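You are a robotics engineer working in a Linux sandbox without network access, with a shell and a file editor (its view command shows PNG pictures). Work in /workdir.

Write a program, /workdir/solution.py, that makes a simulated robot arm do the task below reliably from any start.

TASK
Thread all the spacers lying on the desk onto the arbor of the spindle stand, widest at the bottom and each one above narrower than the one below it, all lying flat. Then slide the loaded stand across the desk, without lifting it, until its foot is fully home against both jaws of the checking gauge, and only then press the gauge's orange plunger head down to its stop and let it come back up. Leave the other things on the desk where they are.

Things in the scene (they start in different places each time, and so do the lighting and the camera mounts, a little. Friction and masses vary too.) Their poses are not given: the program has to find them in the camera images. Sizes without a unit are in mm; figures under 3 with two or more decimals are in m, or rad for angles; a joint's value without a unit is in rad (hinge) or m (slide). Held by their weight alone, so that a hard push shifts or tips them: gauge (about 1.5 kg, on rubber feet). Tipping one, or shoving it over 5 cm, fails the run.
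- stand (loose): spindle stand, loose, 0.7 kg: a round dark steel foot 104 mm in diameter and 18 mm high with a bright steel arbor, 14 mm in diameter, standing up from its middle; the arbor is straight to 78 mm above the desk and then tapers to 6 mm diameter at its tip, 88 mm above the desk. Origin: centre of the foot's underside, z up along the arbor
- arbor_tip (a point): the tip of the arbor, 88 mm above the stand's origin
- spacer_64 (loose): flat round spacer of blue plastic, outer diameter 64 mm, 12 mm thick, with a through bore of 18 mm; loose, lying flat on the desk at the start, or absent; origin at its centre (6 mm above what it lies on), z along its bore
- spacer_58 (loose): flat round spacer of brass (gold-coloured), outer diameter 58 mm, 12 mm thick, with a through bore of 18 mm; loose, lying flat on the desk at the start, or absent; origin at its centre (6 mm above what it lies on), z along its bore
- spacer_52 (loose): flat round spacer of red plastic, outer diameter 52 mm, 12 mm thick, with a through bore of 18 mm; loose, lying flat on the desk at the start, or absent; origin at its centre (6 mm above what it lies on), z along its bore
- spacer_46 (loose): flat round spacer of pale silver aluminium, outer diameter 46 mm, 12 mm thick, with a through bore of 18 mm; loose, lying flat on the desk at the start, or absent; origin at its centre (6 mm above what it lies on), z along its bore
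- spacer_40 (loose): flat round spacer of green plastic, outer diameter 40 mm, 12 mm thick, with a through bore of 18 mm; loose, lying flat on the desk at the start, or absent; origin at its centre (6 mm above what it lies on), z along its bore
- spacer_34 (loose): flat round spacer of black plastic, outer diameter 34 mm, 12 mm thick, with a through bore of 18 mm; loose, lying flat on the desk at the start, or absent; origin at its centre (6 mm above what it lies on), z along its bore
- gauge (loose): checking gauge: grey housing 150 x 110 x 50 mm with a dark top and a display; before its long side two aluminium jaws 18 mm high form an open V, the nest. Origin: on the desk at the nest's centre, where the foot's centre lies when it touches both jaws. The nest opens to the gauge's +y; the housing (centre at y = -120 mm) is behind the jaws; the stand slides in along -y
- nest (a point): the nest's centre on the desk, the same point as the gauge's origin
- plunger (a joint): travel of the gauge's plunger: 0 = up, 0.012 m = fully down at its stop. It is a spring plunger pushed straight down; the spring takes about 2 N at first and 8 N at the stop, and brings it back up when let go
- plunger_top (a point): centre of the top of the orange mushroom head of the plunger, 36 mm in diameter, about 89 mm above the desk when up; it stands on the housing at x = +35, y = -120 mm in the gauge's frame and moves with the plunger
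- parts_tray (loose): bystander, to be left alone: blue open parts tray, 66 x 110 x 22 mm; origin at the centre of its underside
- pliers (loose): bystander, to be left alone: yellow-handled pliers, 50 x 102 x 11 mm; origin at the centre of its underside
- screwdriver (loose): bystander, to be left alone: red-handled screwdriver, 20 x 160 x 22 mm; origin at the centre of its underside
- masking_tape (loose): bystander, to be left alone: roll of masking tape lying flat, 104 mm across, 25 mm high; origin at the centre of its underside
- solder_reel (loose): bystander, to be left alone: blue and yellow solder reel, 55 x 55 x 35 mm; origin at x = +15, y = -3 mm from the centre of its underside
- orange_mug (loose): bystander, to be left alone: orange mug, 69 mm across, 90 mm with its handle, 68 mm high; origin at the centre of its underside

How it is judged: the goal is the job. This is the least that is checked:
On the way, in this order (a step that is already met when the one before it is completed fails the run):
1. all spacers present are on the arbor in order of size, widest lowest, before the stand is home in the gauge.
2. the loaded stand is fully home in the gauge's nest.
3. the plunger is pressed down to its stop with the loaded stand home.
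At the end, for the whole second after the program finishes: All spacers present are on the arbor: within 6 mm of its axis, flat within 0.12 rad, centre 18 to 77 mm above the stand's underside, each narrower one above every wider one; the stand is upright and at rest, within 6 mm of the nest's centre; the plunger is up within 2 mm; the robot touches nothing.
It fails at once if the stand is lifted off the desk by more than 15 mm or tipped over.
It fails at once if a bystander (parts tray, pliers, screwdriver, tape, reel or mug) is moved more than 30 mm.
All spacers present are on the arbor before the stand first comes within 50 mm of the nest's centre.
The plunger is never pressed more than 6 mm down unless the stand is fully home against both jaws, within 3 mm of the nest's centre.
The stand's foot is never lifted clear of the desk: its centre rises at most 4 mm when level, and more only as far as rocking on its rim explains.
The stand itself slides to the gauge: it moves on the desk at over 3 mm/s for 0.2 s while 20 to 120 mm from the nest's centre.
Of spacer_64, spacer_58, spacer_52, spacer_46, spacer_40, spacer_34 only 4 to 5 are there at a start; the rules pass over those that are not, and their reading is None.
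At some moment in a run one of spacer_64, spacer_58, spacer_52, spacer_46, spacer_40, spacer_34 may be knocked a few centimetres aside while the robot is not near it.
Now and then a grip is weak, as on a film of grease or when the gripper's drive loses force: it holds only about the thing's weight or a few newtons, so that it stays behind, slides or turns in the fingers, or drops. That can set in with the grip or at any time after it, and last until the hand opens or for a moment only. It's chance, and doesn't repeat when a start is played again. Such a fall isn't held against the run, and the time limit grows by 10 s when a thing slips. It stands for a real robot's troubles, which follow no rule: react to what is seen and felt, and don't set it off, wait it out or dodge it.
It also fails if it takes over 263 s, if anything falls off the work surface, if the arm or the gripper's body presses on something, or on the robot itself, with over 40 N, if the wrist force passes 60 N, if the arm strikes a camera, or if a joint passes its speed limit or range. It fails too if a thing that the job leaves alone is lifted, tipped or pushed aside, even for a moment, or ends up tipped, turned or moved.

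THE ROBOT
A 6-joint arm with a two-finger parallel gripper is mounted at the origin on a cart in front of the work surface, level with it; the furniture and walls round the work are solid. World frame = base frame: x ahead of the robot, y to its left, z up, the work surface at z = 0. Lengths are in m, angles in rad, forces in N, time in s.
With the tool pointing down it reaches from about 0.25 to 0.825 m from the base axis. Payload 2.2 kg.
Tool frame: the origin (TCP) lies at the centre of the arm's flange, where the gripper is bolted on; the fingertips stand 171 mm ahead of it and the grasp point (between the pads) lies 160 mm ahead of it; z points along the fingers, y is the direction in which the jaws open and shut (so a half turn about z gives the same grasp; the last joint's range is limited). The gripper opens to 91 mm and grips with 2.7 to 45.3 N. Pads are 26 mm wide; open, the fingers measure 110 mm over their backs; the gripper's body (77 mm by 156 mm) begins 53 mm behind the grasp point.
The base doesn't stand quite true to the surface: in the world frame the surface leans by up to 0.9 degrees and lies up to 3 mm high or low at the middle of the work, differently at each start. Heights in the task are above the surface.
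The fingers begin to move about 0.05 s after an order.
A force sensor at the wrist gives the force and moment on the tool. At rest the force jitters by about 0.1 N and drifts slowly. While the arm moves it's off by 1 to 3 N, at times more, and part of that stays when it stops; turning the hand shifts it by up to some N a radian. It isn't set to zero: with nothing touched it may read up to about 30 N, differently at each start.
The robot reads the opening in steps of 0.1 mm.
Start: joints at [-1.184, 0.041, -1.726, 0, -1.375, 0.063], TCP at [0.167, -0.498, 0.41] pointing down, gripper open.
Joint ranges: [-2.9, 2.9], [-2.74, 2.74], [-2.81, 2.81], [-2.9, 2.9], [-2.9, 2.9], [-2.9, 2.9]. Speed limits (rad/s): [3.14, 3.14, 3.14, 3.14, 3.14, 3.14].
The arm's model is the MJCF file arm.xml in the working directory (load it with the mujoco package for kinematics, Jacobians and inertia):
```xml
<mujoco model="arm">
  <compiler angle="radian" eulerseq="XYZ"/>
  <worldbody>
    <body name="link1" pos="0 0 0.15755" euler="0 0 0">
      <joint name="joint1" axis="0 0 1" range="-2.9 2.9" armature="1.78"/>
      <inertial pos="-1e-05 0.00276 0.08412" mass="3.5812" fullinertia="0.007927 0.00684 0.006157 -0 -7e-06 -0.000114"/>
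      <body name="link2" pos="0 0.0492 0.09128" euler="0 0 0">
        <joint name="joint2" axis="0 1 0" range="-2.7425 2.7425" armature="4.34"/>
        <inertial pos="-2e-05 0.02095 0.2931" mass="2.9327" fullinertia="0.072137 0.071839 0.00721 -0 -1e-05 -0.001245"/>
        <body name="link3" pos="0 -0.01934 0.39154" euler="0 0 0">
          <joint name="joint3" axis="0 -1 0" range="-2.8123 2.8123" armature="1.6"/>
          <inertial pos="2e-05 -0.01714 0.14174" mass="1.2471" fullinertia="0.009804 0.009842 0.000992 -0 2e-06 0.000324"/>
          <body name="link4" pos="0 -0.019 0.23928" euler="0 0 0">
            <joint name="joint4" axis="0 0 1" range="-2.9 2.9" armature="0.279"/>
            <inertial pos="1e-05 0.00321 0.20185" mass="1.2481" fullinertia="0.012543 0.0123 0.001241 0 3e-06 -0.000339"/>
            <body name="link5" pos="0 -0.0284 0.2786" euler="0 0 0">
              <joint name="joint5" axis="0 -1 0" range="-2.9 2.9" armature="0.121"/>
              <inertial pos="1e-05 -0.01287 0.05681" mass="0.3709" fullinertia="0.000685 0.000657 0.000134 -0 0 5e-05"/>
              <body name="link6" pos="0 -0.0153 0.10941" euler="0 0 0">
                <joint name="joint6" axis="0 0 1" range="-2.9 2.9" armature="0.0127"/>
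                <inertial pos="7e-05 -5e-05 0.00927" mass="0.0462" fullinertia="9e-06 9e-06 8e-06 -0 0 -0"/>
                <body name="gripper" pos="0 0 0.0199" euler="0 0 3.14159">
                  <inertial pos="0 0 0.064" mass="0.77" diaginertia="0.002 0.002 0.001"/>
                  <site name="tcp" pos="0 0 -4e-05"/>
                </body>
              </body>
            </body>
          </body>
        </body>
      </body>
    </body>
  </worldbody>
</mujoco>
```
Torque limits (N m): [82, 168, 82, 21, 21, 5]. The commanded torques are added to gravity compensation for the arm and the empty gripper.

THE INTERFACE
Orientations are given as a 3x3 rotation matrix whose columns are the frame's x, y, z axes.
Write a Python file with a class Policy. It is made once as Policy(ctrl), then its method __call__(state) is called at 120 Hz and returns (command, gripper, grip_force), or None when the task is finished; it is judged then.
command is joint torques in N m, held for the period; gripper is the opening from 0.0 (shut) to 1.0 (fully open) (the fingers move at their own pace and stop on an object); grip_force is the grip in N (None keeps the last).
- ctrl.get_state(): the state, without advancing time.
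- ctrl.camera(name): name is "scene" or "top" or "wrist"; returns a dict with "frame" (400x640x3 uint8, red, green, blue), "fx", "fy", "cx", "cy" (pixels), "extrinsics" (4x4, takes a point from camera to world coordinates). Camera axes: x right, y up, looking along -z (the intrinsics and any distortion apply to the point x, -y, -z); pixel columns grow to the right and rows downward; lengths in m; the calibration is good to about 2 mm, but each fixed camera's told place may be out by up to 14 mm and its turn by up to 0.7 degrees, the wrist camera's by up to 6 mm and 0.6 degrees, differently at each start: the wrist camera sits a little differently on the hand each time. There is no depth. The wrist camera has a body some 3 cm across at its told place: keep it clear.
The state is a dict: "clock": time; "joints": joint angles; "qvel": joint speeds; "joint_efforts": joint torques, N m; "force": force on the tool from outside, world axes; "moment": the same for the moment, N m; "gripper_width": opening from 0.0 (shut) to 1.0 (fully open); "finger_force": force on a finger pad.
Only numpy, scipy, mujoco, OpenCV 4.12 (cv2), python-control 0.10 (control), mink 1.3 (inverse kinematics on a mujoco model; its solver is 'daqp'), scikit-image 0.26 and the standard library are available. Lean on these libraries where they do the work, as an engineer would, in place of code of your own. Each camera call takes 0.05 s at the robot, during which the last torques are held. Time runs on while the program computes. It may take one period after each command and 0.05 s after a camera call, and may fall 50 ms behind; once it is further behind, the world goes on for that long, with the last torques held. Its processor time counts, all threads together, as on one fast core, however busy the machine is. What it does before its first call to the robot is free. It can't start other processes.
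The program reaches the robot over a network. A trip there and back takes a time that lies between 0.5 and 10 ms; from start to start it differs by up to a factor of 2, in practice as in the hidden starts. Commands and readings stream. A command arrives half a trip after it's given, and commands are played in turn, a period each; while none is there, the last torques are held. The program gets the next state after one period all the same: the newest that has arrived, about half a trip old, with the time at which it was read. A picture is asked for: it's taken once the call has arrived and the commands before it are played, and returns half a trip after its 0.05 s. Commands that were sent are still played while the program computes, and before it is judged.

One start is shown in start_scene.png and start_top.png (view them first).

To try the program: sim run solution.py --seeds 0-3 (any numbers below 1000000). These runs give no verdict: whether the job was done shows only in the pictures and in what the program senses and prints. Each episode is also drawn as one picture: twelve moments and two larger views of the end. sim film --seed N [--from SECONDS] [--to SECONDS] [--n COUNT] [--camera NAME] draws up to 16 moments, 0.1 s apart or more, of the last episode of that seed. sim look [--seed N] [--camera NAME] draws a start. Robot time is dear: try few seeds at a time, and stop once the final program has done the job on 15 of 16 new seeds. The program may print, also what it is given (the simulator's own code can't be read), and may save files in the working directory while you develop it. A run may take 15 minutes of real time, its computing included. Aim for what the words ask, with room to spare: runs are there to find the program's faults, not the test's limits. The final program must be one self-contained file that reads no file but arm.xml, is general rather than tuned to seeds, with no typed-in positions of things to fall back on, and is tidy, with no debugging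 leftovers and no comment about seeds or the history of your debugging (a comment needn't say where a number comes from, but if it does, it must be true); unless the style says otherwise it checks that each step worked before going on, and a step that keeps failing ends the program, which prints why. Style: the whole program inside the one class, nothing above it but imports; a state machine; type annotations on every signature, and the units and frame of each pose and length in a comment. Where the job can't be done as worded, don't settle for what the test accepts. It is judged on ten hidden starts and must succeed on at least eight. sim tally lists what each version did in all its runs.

View /workdir/start_scene.png

View /workdir/start_top.png

```bash
cd /workdir; ls -la; cat arm.xml; sim --help; sim run --help; sim look --help; sim film --help; nproc; python -V
```

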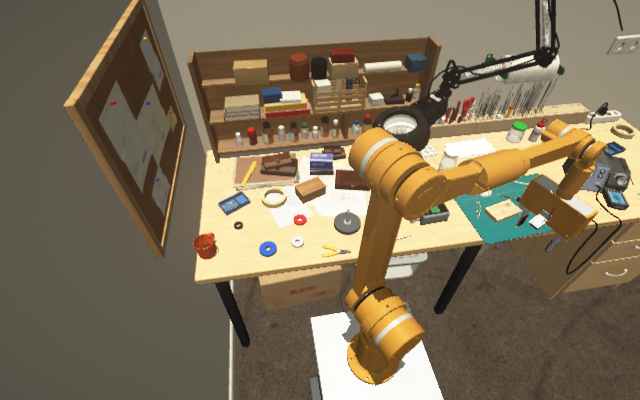

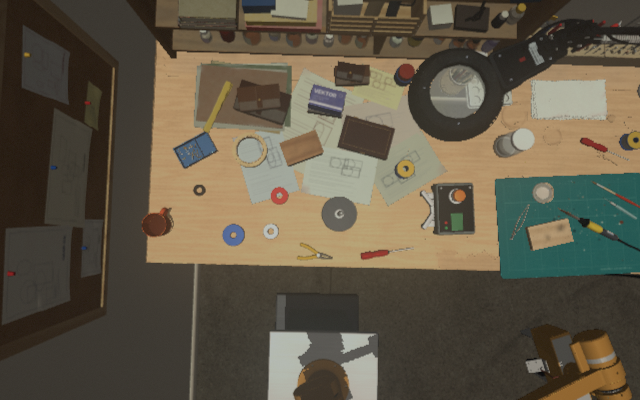

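```text
total 652
drwxr-xr-x  3 agent agent   4096 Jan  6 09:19 .
drwxr-xr-x 23 root  root    4096 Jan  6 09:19 ..
-rw-r--r--  1 agent agent   2059 Jan  1  1970 arm.xml
drwxr-xr-x  2 agent agent   4096 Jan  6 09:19 pics
-rw-r--r--  1 agent agent 322494 Jan  1  1970 start_scene.png
-rw-r--r--  1 agent agent 327459 Jan  1  1970 start_top.png
<mujoco model="arm">
  <compiler angle="radian" eulerseq="XYZ"/>
  <worldbody>
    <body name="link1" pos="0 0 0.15755" euler="0 0 0">
      <joint name="joint1" axis="0 0 1" range="-2.9 2.9" armature="1.78"/>
      <inertial pos="-1e-05 0.00276 0.08412" mass="3.5812" fullinertia="0.007927 0.00684 0.006157 -0 -7e-06 -0.000114"/>
      <body name="link2" pos="0 0.0492 0.09128" euler="0 0 0">
        <joint name="joint2" axis="0 1 0" range="-2.7425 2.7425" armature="4.34"/>
        <inertial pos="-2e-05 0.02095 0.2931" mass="2.9327" fullinertia="0.072137 0.071839 0.00721 -0 -1e-05 -0.001245"/>
        <body name="link3" pos="0 -0.01934 0.39154" euler="0 0 0">
          <joint name="joint3" axis="0 -1 0" range="-2.8123 2.8123" armature="1.6"/>
          <inertial pos="2e-05 -0.01714 0.14174" mass="1.2471" fullinertia="0.009804 0.009842 0.000992 -0 2e-06 0.000324"/>
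          <body name="link4" pos="0 -0.019 0.23928" euler="0 0 0">
            <joint name="joint4" axis="0 0 1" range="-2.9 2.9" armature="0.279"/>
            <inertial pos="1e-05 0.00321 0.20185" mass="1.2481" fullinertia="0.012543 0.0123 0.001241 0 3e-06 -0.000339"/>
            <body name="link5" pos="0 -0.0284 0.2786" euler="0 0 0">
              <joint name="joint5" axis="0 -1 0" range="-2.9 2.9" armature="0.121"/>
              <inertial pos="1e-05 -0.01287 0.05681" mass="0.3709" fullinertia="0.000685 0.000657 0.000134 -0 0 5e-05"/>
              <body name="link6" pos="0 -0.0153 0.10941" euler="0 0 0">
                <joint name="joint6" axis="0 0 1" range="-2.9 2.9" armature="0.0127"/>
                <inertial pos="7e-05 -5e-05 0.00927" mass="0.0462" fullinertia="9e-06 9e-06 8e-06 -0 0 -0"/>
                <body name="gripper" pos="0 0 0.0199" euler="0 0 3.14159">
                  <inertial pos="0 0 0.064" mass="0.77" diaginertia="0.002 0.002 0.001"/>
                  <site name="tcp" pos="0 0 -4e-05"/>
                </body>
              </body>
            </body>
          </body>
        </body>
      </body>
    </body>
  </worldbody>
</mujoco>usage: sim [-h] {run,look,film,tally} ...

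positional arguments:
  {run,look,film,tally}

options:
  -h, --help            show this help message and exit
usage: sim run [-h] [--seeds SEEDS] [--film] program

positional arguments:
  program

options:
  -h, --help     show this help message and exit
  --seeds SEEDS
  --film
usage: sim look [-h] [--seed SEED] [--camera CAMERA]

options:
  -h, --help       show this help message and exit
  --seed SEED
  --camera CAMERA
usage: sim film [-h] [--seed SEED] [--from START] [--to STOP] [--n N]
                [--camera CAMERA]

options:
  -h, --help       show this help message and exit
  --seed SEED
  --from START
  --to STOP
  --n N
  --camera CAMERA
4
Python 3.13.15
```

```bash
cd /workdir; for s in 1 2 3 4 5 6; do sim look --seed $s --camera top; done; sim look --seed 1 --camera wrist; sim look --seed 1; ls pics; sim tally
```

```text
picture: /workdir/pics/look_1.png
picture: /workdir/pics/look_2.png
picture: /workdir/pics/look_3.png
picture: /workdir/pics/look_4.png
picture: /workdir/pics/look_5.png
picture: /workdir/pics/look_6.png
picture: /workdir/pics/look_7.png
picture: /workdir/pics/look_8.png
look_1.png
look_2.png
look_3.png
look_4.png
look_5.png
look_6.png
look_7.png
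look_8.png
no runs yet
```

```bash
cd /workdir; python -c "
import cv2,numpy as np
im=[cv2.imread(f'pics/look_{i}.png') for i in range(1,9)]
print([i.shape for i in im])
c=[cv2.resize(i[20:300,110:560],None,fx=2,fy=2,interpolation=cv2.INTER_CUBIC) for i in im[:6]]
cv2.imwrite('m.png',np.vstack([np.hstack(c[i:i+2]) for i in (0,2,4)]))"
```

View /workdir/m.png

View /workdir/pics/look_7.png

```text
[(400, 640, 3), (400, 640, 3), (400, 640, 3), (400, 640, 3), (400, 640, 3), (400, 640, 3), (400, 640, 3), (400, 640, 3)]
```

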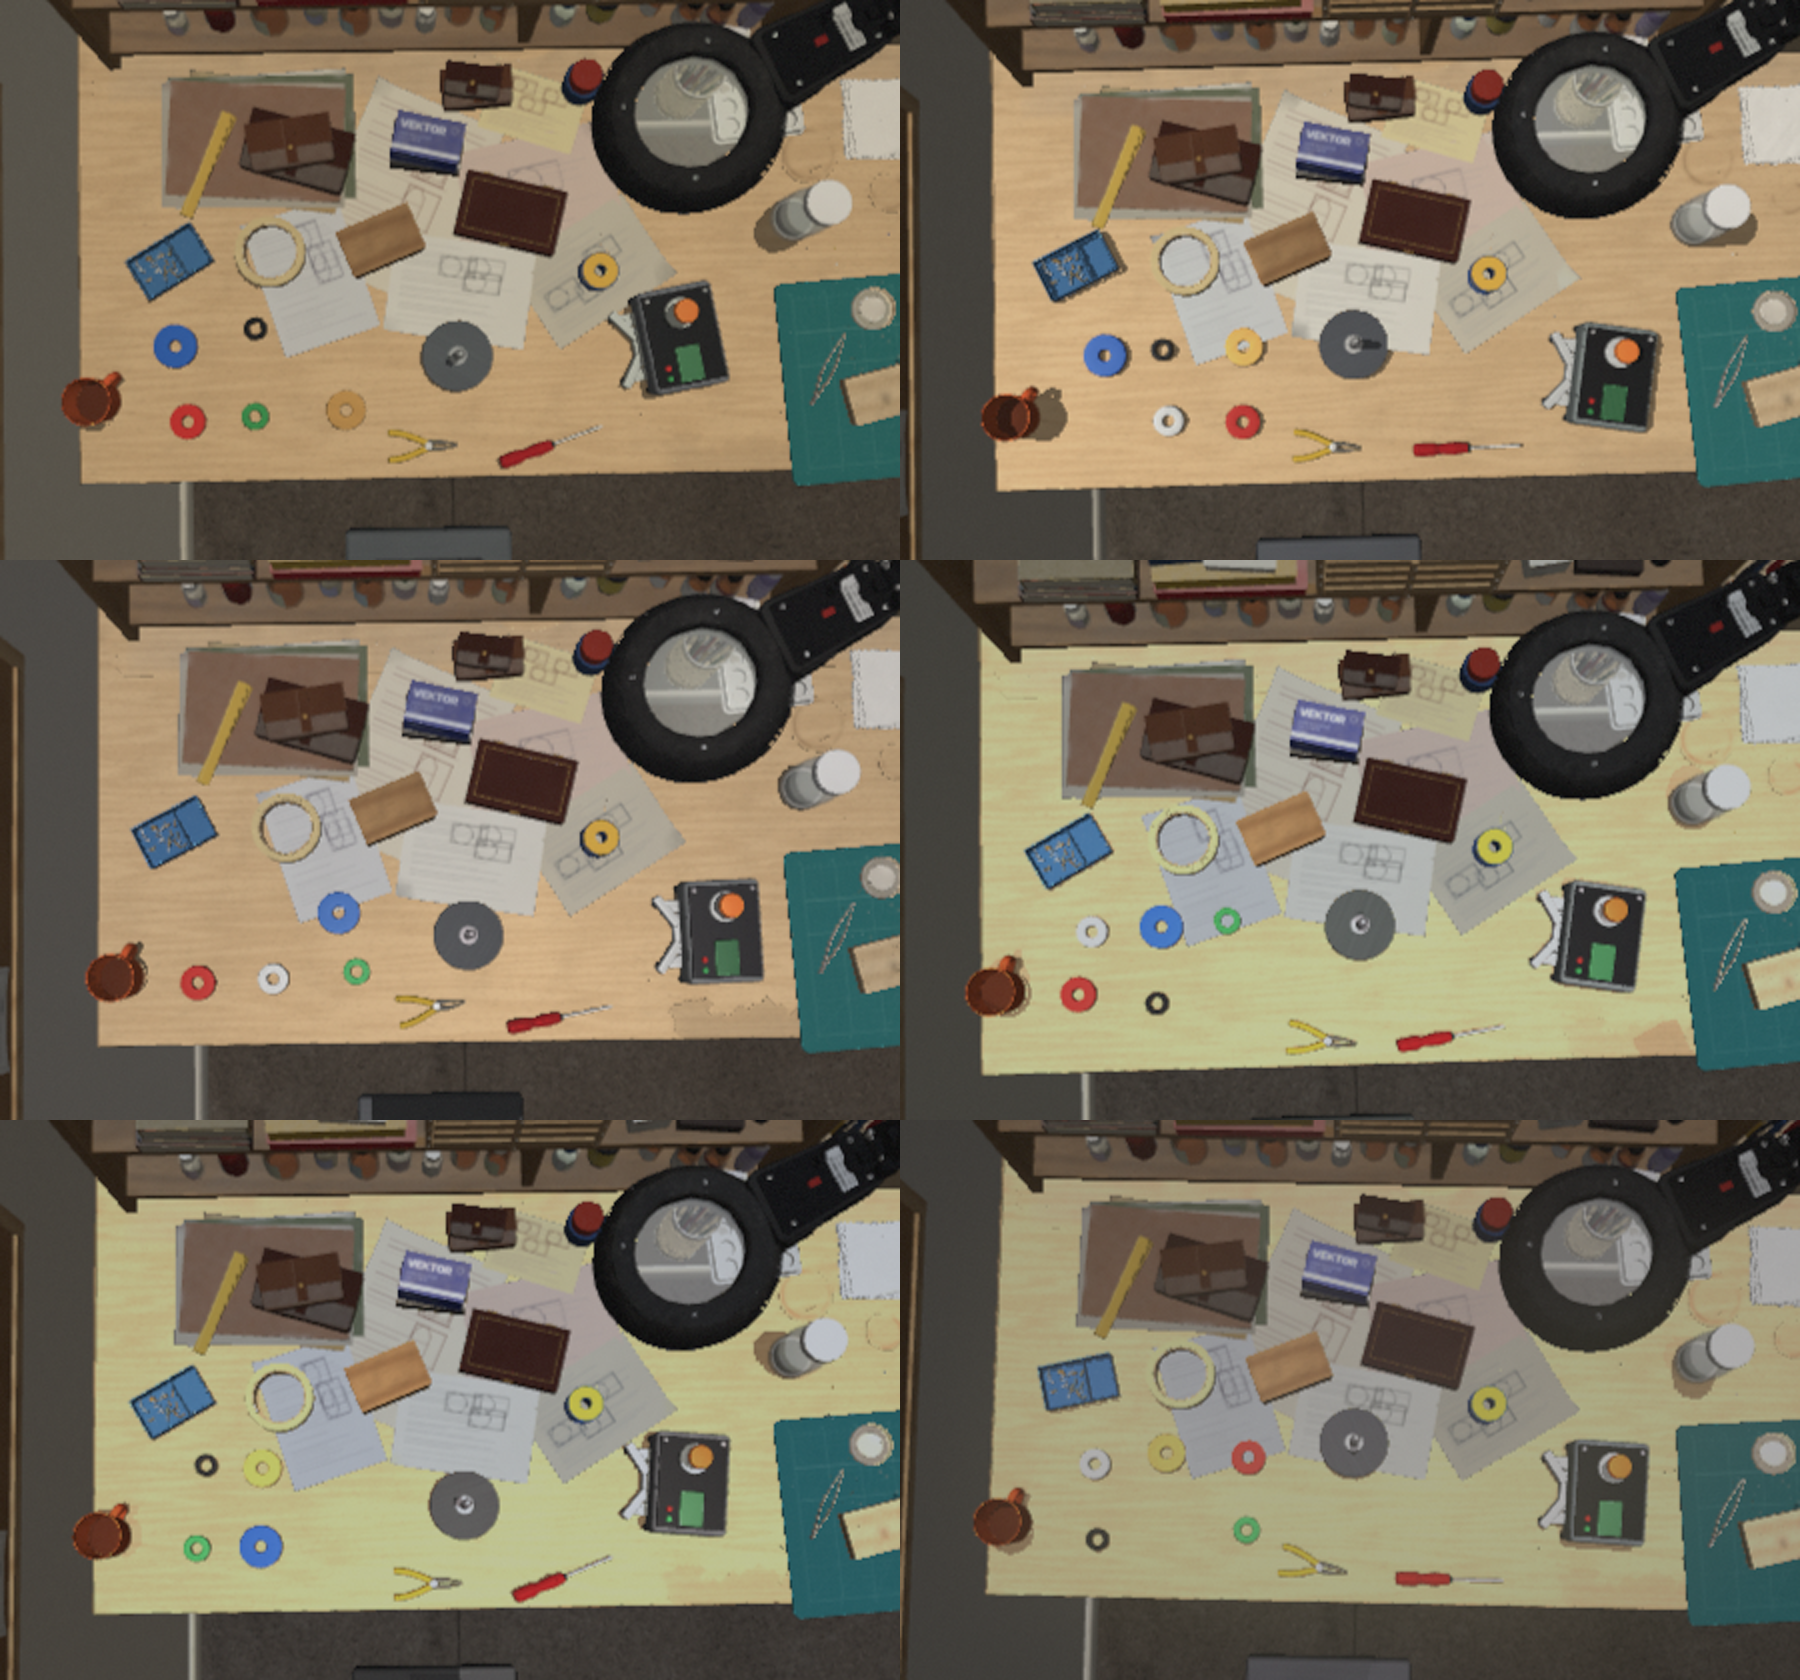

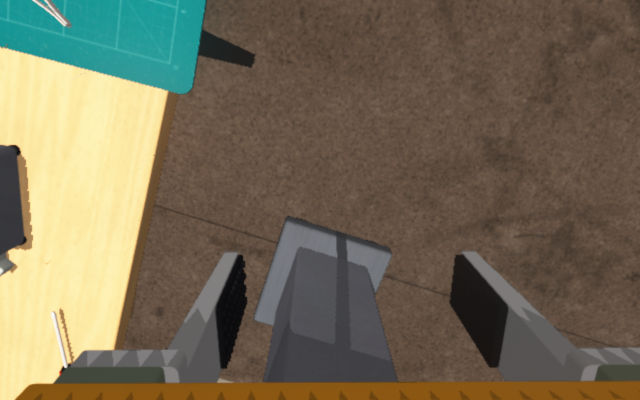

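```bash
cd /workdir; mkdir -p dev; cat > dev/probe.py <<'E'
import numpy as np, mujoco, pickle
np.set_printoptions(precision=4,suppress=True)
class Policy:
    def __init__(s,ctrl):
        m=mujoco.MjModel.from_xml_path('arm.xml'); d=mujoco.MjData(m)
        st=ctrl.get_state(); print(st)
        d.qpos[:]=st['joints']; mujoco.mj_forward(m,d)
        T=np.eye(4);T[:3,:3]=d.site_xmat[0].reshape(3,3);T[:3,3]=d.site_xpos[0]; print(T)
        for n in('scene','top','wrist'):
            c=ctrl.camera(n); print(n,{k:v for k,v in c.items() if k!='frame'})
        print(np.linalg.inv(T)@c['extrinsics'])
        s.n=0
    def __call__(s,st):
        s.n+=1
        if s.n<5: print(st)
        if s.n>10: return None
        return np.zeros(6),1.0,20
E
sim run dev/probe.py --seeds 1
```

```text
seed 1: ran (1.56 s)
  peaks (forces smoothed over 0.04 s; joint_speed as a share of its limit): {'wrist_N': 0.11, 'joint_speed': 0.0}
  printed:
    {'clock': 0.0, 'joints': array([-1.1844,  0.0416, -1.7271,  0.0001, -1.3746,  0.0626]), 'qvel': array([-0.0002,  0.0002, -0.0009, -0.    ,  0.0011,  0.0008]), 'joint_efforts': array([  0.1633, -13.7202,  12.7898,  -0.4363,  -0.0058,   0.0036]), 'force': array([ 0.5639, -4.1297, -1.8039]), 'moment': array([0.0141, 0.0016, 0.0091]), 'finger_force': 0.0, 'gripper_width': 1.0}
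    [[ 0.3181 -0.948  -0.0005  0.167 ]
     [-0.948  -0.3181  0.0016 -0.4976]
     [-0.0017 -0.     -1.      0.409 ]
     [ 0.      0.      0.      1.    ]]
    scene {'fx': 341.06608138921865, 'fy': 341.06608138921865, 'cx': 322.3360785796357, 'cy': 203.88639910109345, 'extrinsics': array([[-0.1856,  0.7309, -0.6568, -0.2753],
           [-0.9826, -0.1415,  0.1201,  0.2217],
           [-0.0051,  0.6677,  0.7445,  1.0073],
           [ 0.    ,  0.    ,  0.    ,  1.    ]])}
    top {'fx': 471.5925499009797, 'fy': 471.5925499009797, 'cx': 313.25957931136026, 'cy': 201.12089580389468, 'extrinsics': array([[-0.019 ,  0.9997, -0.0166,  0.4758],
           [-0.9998, -0.019 ,  0.0021,  0.0652],
           [ 0.0018,  0.0167,  0.9999,  1.3869],
           [ 0.    ,  0.    ,  0.    ,  1.    ]])}
    wrist {'fx': 377.873122346282, 'fy': 377.873122346282, 'cx': 312.8329989788315, 'cy': 199.19976464768234, 'extrinsics': array([[-0.9483,  0.3028,  0.0947,  0.2111],
           [-0.3173, -0.9047, -0.2844, -0.5692],
           [-0.0004, -0.2997,  0.954 ,  0.3883],
           [ 0.    ,  0.    ,  0.    ,  1.    ]])}
    [[-0.0009  0.9545  0.2981  0.082 ]
     [ 1.      0.0008  0.0006 -0.0191]
     [ 0.0004  0.2981 -0.9545  0.0205]
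     [ 0.      0.      0.      1.    ]]
    {'clock': 0.1667, 'joints': array([-1.1844,  0.0416, -1.7271,  0.0001, -1.3746,  0.0626]), 'qvel': array([-0.0002,  0.0006,  0.0004, -0.    ,  0.0003,  0.0004]), 'joint_efforts': array([  0.1562, -13.7889,  12.933 ,  -0.4382,  -0.0115,   0.0024]), 'force': array([ 0.5349, -3.9866, -1.9079]), 'moment': array([ 0.01  , -0.0043,  0.0012]), 'finger_force': 0.0, 'gripper_width': 1.0}
    {'clock': 0.175, 'joints': array([-1.1844,  0.0416, -1.7271,  0.0001, -1.3746,  0.0626]), 'qvel': array([-0.0005, -0.0001,  0.0003,  0.0001,  0.0006, -0.0012]), 'joint_efforts': array([  0.1613, -13.784 ,  12.9371,  -0.4303,  -0.009 ,  -0.0032]), 'force': array([ 0.5787, -4.1397, -1.9771]), 'moment': array([ 0.012 , -0.0006,  0.0057]), 'finger_force': 0.0, 'gripper_width': 1.0}
    {'clock': 0.1833, 'joints': array([-1.1844,  0.0416, -1.7271,  0.0001, -1.3746,  0.0626]), 'qvel': array([ 0.0006, -0.0001,  0.0011,  0.0001, -0.0002, -0.0005]), 'joint_efforts': array([  0.159 , -13.7836,  12.9286,  -0.438 ,  -0.0081,  -0.0043]), 'force': array([ 0.6022, -4.0676, -1.834 ]), 'moment': array([ 0.0107, -0.0053,  0.0112]), 'finger_force': 0.0, 'gripper_width': 1.0}
    {'clock': 0.1917, 'joints': array([-1.1844,  0.0416, -1.7271,  0.0001, -1.3746,  0.0626]), 'qvel': array([-0.0003, -0.0007, -0.0004, -0.0003, -0.0004,  0.0006]), 'joint_efforts': array([  0.1599, -13.7847,  12.9323,  -0.4288,  -0.005 ,  -0.0066]), 'force': array([ 0.576 , -4.1221, -1.9497]), 'moment': array([0.0051, 0.0039, 0.0073]), 'finger_force': 0.0, 'gripper_width': 1.0}
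seed 1 drawn, picture: /workdir/pics/film_1_1.png
1 run
```

```bash
cd /workdir; python -c "
import cv2,numpy as np, mujoco
print(mujoco.__version__)
a=cv2.imread('pics/look_8.png');cv2.imwrite('m.png',cv2.resize(a[0:300,150:640],None,fx=3,fy=3,interpolation=cv2.INTER_CUBIC))"
```

View /workdir/m.png

```text
3.10.0
```

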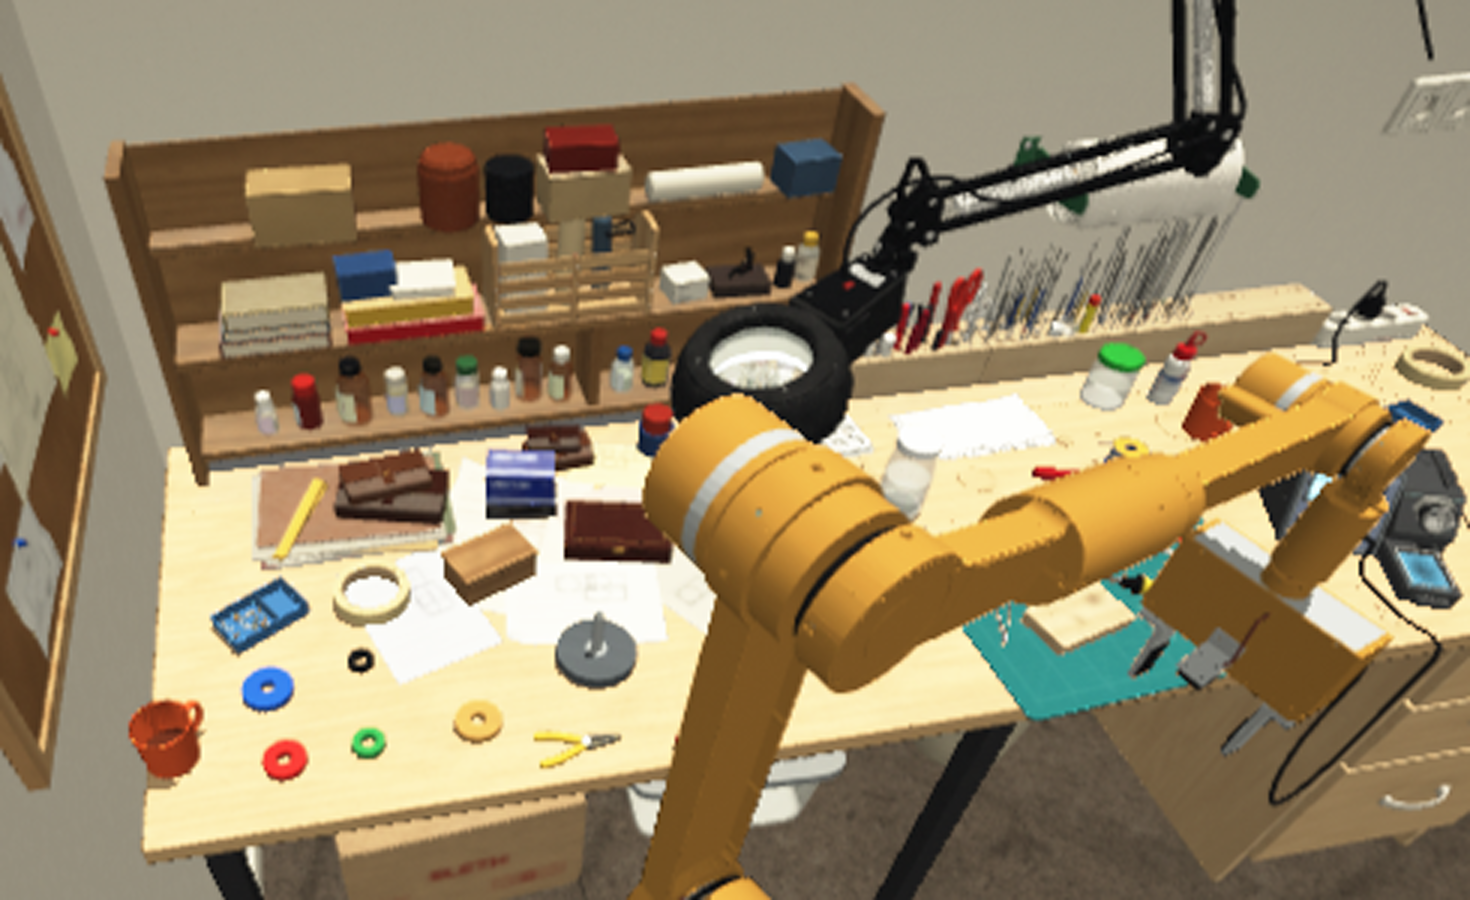

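```bash
cd /workdir; python -c "
import numpy as np
S=np.array([[-0.1856,0.7309,-0.6568,-0.2753],[-0.9826,-0.1415,0.1201,0.2217],[-0.0051,0.6677,0.7445,1.0073]])
T=np.array([[-0.019,0.9997,-0.0166,0.4758],[-0.9998,-0.019,0.0021,0.0652],[0.0018,0.0167,0.9999,1.3869]])
def ray(E,f,cx,cy,u,v): return E[:,3],E[:,:3]@np.array([(u-cx)/f,-(v-cy)/f,-1])
def tri(a,b):
  o1,d1=ray(S,341.07,322.3,203.9,*a);o2,d2=ray(T,471.6,313.3,201.1,*b)
  t=np.linalg.lstsq(np.c_[d1,-d2],o2-o1,rcond=None)[0];print(o1+t[0]*d1,o2+t[1]*d2)
tri((404,119),(455,76)); tri((205,239),(155,220)); tri((165,100),(85,130))
for px in [(338,198),(197,193),(204,230),(238,228),(283,225),(237,184),(452,176),(420,196)]:
  o,d=ray(T,471.6,313.3,201.1,*px);print(px,o+d*(0.012-o[2])/d[2])
"
cat > dev/explore.py <<'E'
import numpy as np, mujoco, pickle
from scipy.spatial.transform import Rotation as Rot
np.set_printoptions(precision=4,suppress=True)
class Policy:
    def __init__(s,ctrl):
        s.m=mujoco.MjModel.from_xml_path('arm.xml'); s.d=mujoco.MjData(s.m); s.ctrl=ctrl
        s.I=np.zeros(6); s.log=[]; s.pics=[]; s.grip=1.0; s.gf=20
        s.st=ctrl.get_state(); s.fk()
        s.ref=np.r_[s.p,np.arctan2(s.R[1,0],s.R[0,0]),0.]; s.v=np.zeros(5); s.a=np.zeros(5)
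        s.g=s.run()
    def fk(s):
        d=s.d; d.qpos[:]=s.st['joints']; d.qvel[:]=s.st['qvel']; mujoco.mj_forward(s.m,d)
        s.R=d.site_xmat[0].reshape(3,3).copy(); s.p=d.site_xpos[0]+0.171*s.R[:,2]
    def rot(s,yaw,tilt): return Rot.from_euler('ZYX',[yaw,-tilt,np.pi]).as_matrix()
    def torque(s):
        m,d=s.m,s.d; J=np.zeros((6,6)); Jd=np.zeros((6,6)); b=m.site_bodyid[0]
        mujoco.mj_jac(m,d,J[:3],J[3:],s.p,b); mujoco.mj_jacDot(m,d,Jd[:3],Jd[3:],s.p,b)
        yaw=s.ref[3]; B=np.zeros((6,5)); B[:3,:3]=np.eye(3); B[5,3]=1; B[3:5,4]=np.sin(yaw),-np.cos(yaw)
        e=np.r_[s.ref[:3]-s.p,Rot.from_matrix(s.rot(*s.ref[3:])@s.R.T).as_rotvec()]
        Ji=np.linalg.inv(J); qe=Ji@e; qv=Ji@B@s.v; qa=Ji@(B@s.a-Jd@qv)
        w=22.
        s.I+=qe/120*w*w*5
        acc=qa+w*w*qe+2*.85*w*(qv-d.qvel)+s.I
        tau=np.zeros(6); mujoco.mj_mulM(m,d,tau,acc)
        g=d.qfrc_bias.copy(); qd=d.qvel.copy(); d.qvel[:]=0; mujoco.mj_forward(m,d); tau+=g-d.qfrc_bias
        s.log.append(np.r_[s.st['clock'],e,qe,qv,qd,qa,tau,s.st['force'],s.p,s.st['gripper_width'],s.st['finger_force'],d.qpos,s.st['moment']])
        return tau
    def move(s,goal,v=.3):
        a=s.ref.copy(); D=np.array(goal)-a; L=np.linalg.norm(D[:3])
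        T=max(L/v*1.5,np.abs(D[3:]).max()*1.1,np.sqrt(L*5.8/1.5),.3); t0=s.st['clock']
        while True:
            u=min((s.st['clock']-t0)/T,1)
            s.ref=a+D*(10*u**3-15*u**4+6*u**5); s.v=D*30*u*u*(1-u)**2/T; s.a=D*60*u*(1-u)*(1-2*u)/T/T
            yield
            if u>=1: break
    def wait(s,T):
        t0=s.st['clock']
        while s.st['clock']<t0+T: yield
    def pic(s,n='wrist'):
        yield from s.wait(.4)
        c=s.ctrl.camera(n); c.update(name=n,R=s.R,p=s.p,t=s.st['clock'],ref=s.ref.copy()); s.pics.append(c)
        yield
    def touch(s,x,y,z):
        yield from s.move([x,y,z+.05,0,0]); yield from s.move([x,y,z+.012,0,0]); yield from s.wait(.3)
        f0=s.st['force'][2]; s.v[2]=-.008
        while s.st['force'][2]-f0<5 and s.ref[2]>z-.015:
            s.ref[2]-=.008/120; yield
        print('touch',s.p,s.ref); s.v[:]=0
        yield from s.move([x,y,.12,0,0])
    def run(s):
        yield from s.pic('top'); yield from s.pic('scene')
        yield from s.move([.42,-.3,.2,-.5,0])
        for g in [(.49,-.28,.17,-.3,0),(.47,-.25,.14,-1.5,0),(.49,-.01,.15,0,0),(.5,-.01,.12,-1.5,0),(.5,-.01,.12,1.5,0),(.46,-.01,.13,0,.35),(.5,-.01,.13,0,-.35),(.5,-.01,.10,0,0),
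                  (.45,.2,.17,0,0),(.45,.34,.17,0,0),(.40,.15,.06,0,0),(.52,.28,.06,0,0),(.40,.38,.08,1.2,0)]:
            yield from s.move(g); yield from s.pic()
        s.grip=0
        yield from s.move([.45,.22,.1,0,0]); yield from s.pic()
        yield from s.touch(.46,.32,0);yield from s.touch(.48,.15,0); yield from s.move([.45,-.14,.12,0,0]); yield from s.touch(.45,-.14,0)
        pickle.dump((np.array(s.log),s.pics),open('dev/ex.pkl','wb'))
    def __call__(s,st):
        s.st=st; s.fk()
        try: next(s.g)
        except StopIteration: return None
        return s.torque(),s.grip,s.gf
E
```

```text
[ 0.79492904 -0.30473094  0.22644702] [ 0.79844077 -0.29421571  0.22417108]
[0.45304214 0.48395591 0.09157572] [0.45376328 0.49629633 0.09568349]
[0.63270728 0.49452584 0.50039866] [0.63282265 0.49133371 0.49888724]
(338, 198) [ 0.50629943 -0.00987767  0.012     ]
(197, 193) [0.52867008 0.40083744 0.012     ]
(204, 230) [0.42052222 0.38207764 0.012     ]
(238, 228) [0.42445235 0.28303973 0.012     ]
(283, 225) [0.4306836  0.15188066 0.012     ]
(237, 184) [0.55271994 0.28385619 0.012     ]
(452, 176) [ 0.5642291 -0.3439832  0.012    ]
(420, 196) [ 0.50759888 -0.24919642  0.012     ]
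```

```bash
cd /workdir; time sim run dev/explore.py --seeds 1; cat > dev/show.py <<'E'
import pickle,numpy as np,cv2
np.set_printoptions(precision=4,suppress=True,linewidth=160)
L,P=pickle.load(open('dev/ex.pkl','rb'))
W=[p for p in P if p['name']=='wrist']
for p in W: print(round(p['t'],2),p['ref'],1000*(p['p']-p['ref'][:3]))
im=[p['frame'][...,::-1] for p in W]
while len(im)%3: im.append(im[0]*0)
cv2.imwrite('m.png',np.vstack([np.hstack(im[i:i+3]) for i in range(0,len(im),3)]))
print('max e',np.abs(L[:,1:7]).max(0))
for j in range(6):
    qd=L[:,19+j]; k=np.abs(qd)>.02
    print(j,np.linalg.lstsq(np.c_[np.sign(qd),qd,L[:,25+j],qd*0+1][k],L[k,31+j],rcond=None)[0])
E
python dev/show.py; python -c "import matplotlib"
```

View /workdir/m.png

```text
seed 1: ran (38.98 s)
  peaks (forces smoothed over 0.04 s; joint_speed as a share of its limit): {'wrist_N': 12.88, 'joint_speed': 0.66}
  printed:
    touch [0.4599 0.3202 0.0008] [0.46   0.32   0.0007 0.     0.    ]
    touch [0.4801 0.1498 0.0121] [0.48   0.15   0.0114 0.     0.    ]
    touch [ 0.4499 -0.14    0.0014] [ 0.45   -0.14    0.0013  0.      0.    ]
seed 1 drawn, picture: /workdir/pics/film_2_1.png
1 run
3.53 [ 0.49 -0.28  0.17 -0.3   0.  ] [ 0.2278  0.1572 -0.3132]
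5.34 [ 0.47 -0.25  0.14 -1.5   0.  ] [ 0.0402  0.0292 -0.0771]
7.47 [ 0.49 -0.01  0.15  0.    0.  ] [-0.1385  0.2636  0.4291]
9.6 [ 0.5  -0.01  0.12 -1.5   0.  ] [-0.0348 -0.0043 -0.1482]
13.38 [ 0.5  -0.01  0.12  1.5   0.  ] [-0.0385 -0.0058 -0.1593]
15.51 [ 0.46 -0.01  0.13  0.    0.35] [ 0.2954 -0.2671  0.1164]
16.77 [ 0.5  -0.01  0.13  0.   -0.35] [-1.7646 -0.0432  1.072 ]
17.63 [ 0.5  -0.01  0.1   0.    0.  ] [ 1.7247  0.032  -0.6815]
19.25 [0.45 0.2  0.17 0.   0.  ] [-0.2346 -0.051   0.0564]
20.47 [0.45 0.34 0.17 0.   0.  ] [-0.0573 -0.0022  0.1267]
22.07 [0.4  0.15 0.06 0.   0.  ] [ 0.2988 -0.0667 -0.259 ]
23.45 [0.52 0.28 0.06 0.   0.  ] [0.0947 0.1265 0.0887]
25.25 [0.4  0.38 0.08 1.2  0.  ] [-0.0435 -0.0496  0.028 ]
27.06 [0.45 0.22 0.1  0.   0.  ] [ 0.0197 -0.2212  0.0242]
max e [0.0087 0.0077 0.0066 0.0185 0.0346 0.0737]
0 [3.7307 1.9831 2.4476 0.0242]
1 [8.9817 6.5174 5.3549 0.0332]
2 [7.0611 3.2111 2.0679 0.0236]
3 [ 1.4136  1.0396  0.4766 -0.0847]
4 [ 1.4894  0.8118  0.1338 -0.0255]
5 [0.3286 0.2279 0.022  0.0029]

real	1m19.375s
user	0m0.038s
sys	0m0.011s
```

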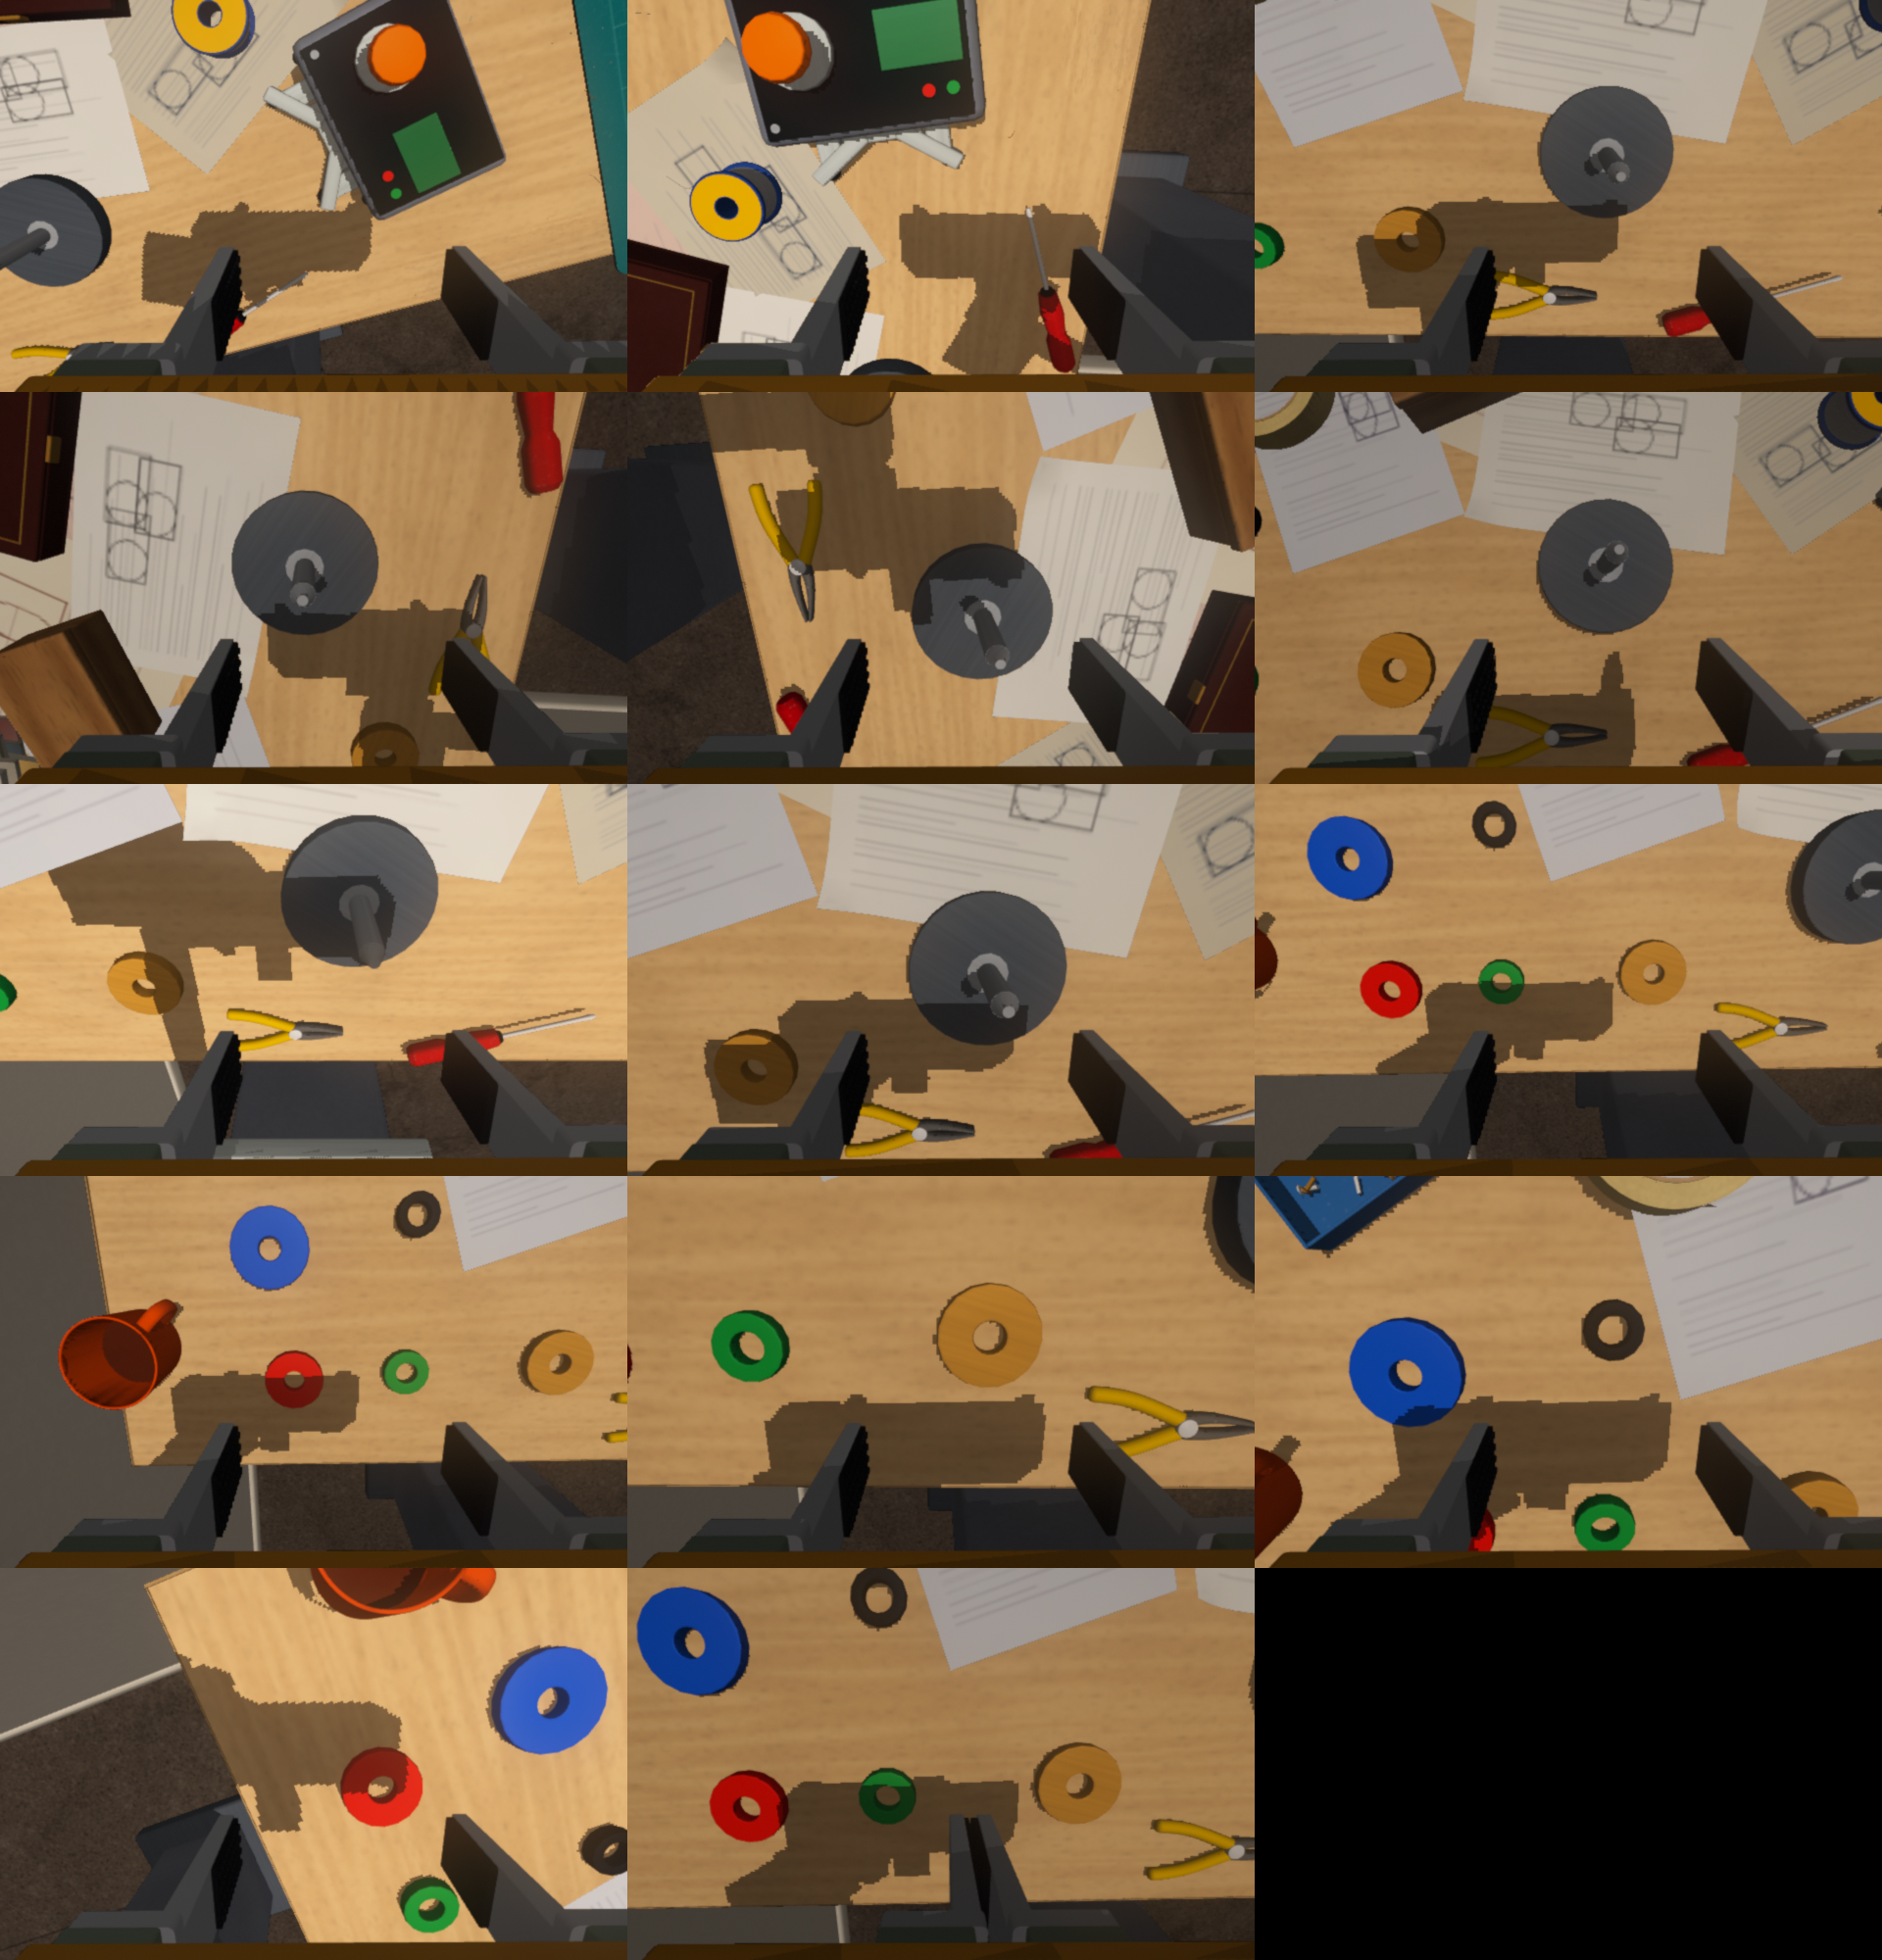

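```bash
cd /workdir; cat > dev/pl.py <<'E'
import pickle,numpy as np,matplotlib; matplotlib.use('Agg'); import matplotlib.pyplot as plt
L,P=pickle.load(open('dev/ex.pkl','rb'))
f,a=plt.subplots(4,3,figsize=(19,15));a=a.ravel()
for j in range(6):
    qd=L[:,19+j]; k=np.abs(qd)>.02
    c=np.linalg.lstsq(np.c_[np.sign(qd),qd,L[:,25+j],qd*0+1][k],L[k,31+j],rcond=None)[0]
    a[j].plot(qd,L[:,31+j]-c[2]*L[:,25+j],'.',ms=2)
a[6].plot(L[:,0],L[:,1:4]*1e3);a[7].plot(L[:,0],L[:,37:40]);a[8].plot(L[:,0],L[:,4:7])
k=L[:,0]>28
a[9].plot(L[k,0],L[k,37:40]);a[10].plot(L[k,0],L[k,1:4]*1e3);k=(L[:,0]>25)&(L[:,0]<28);a[11].plot(L[k,0],L[k,43:45])
plt.tight_layout();plt.savefig('m.png',dpi=90)
print(np.unique(np.round(np.diff(L[:,0]),4),return_counts=True))
E
python dev/pl.py
```

View /workdir/m.png

```text
(array([0.0083, 0.0084, 0.0666, 0.0667, 0.075 ]), array([2924, 1463,    4,    7,    5]))
```

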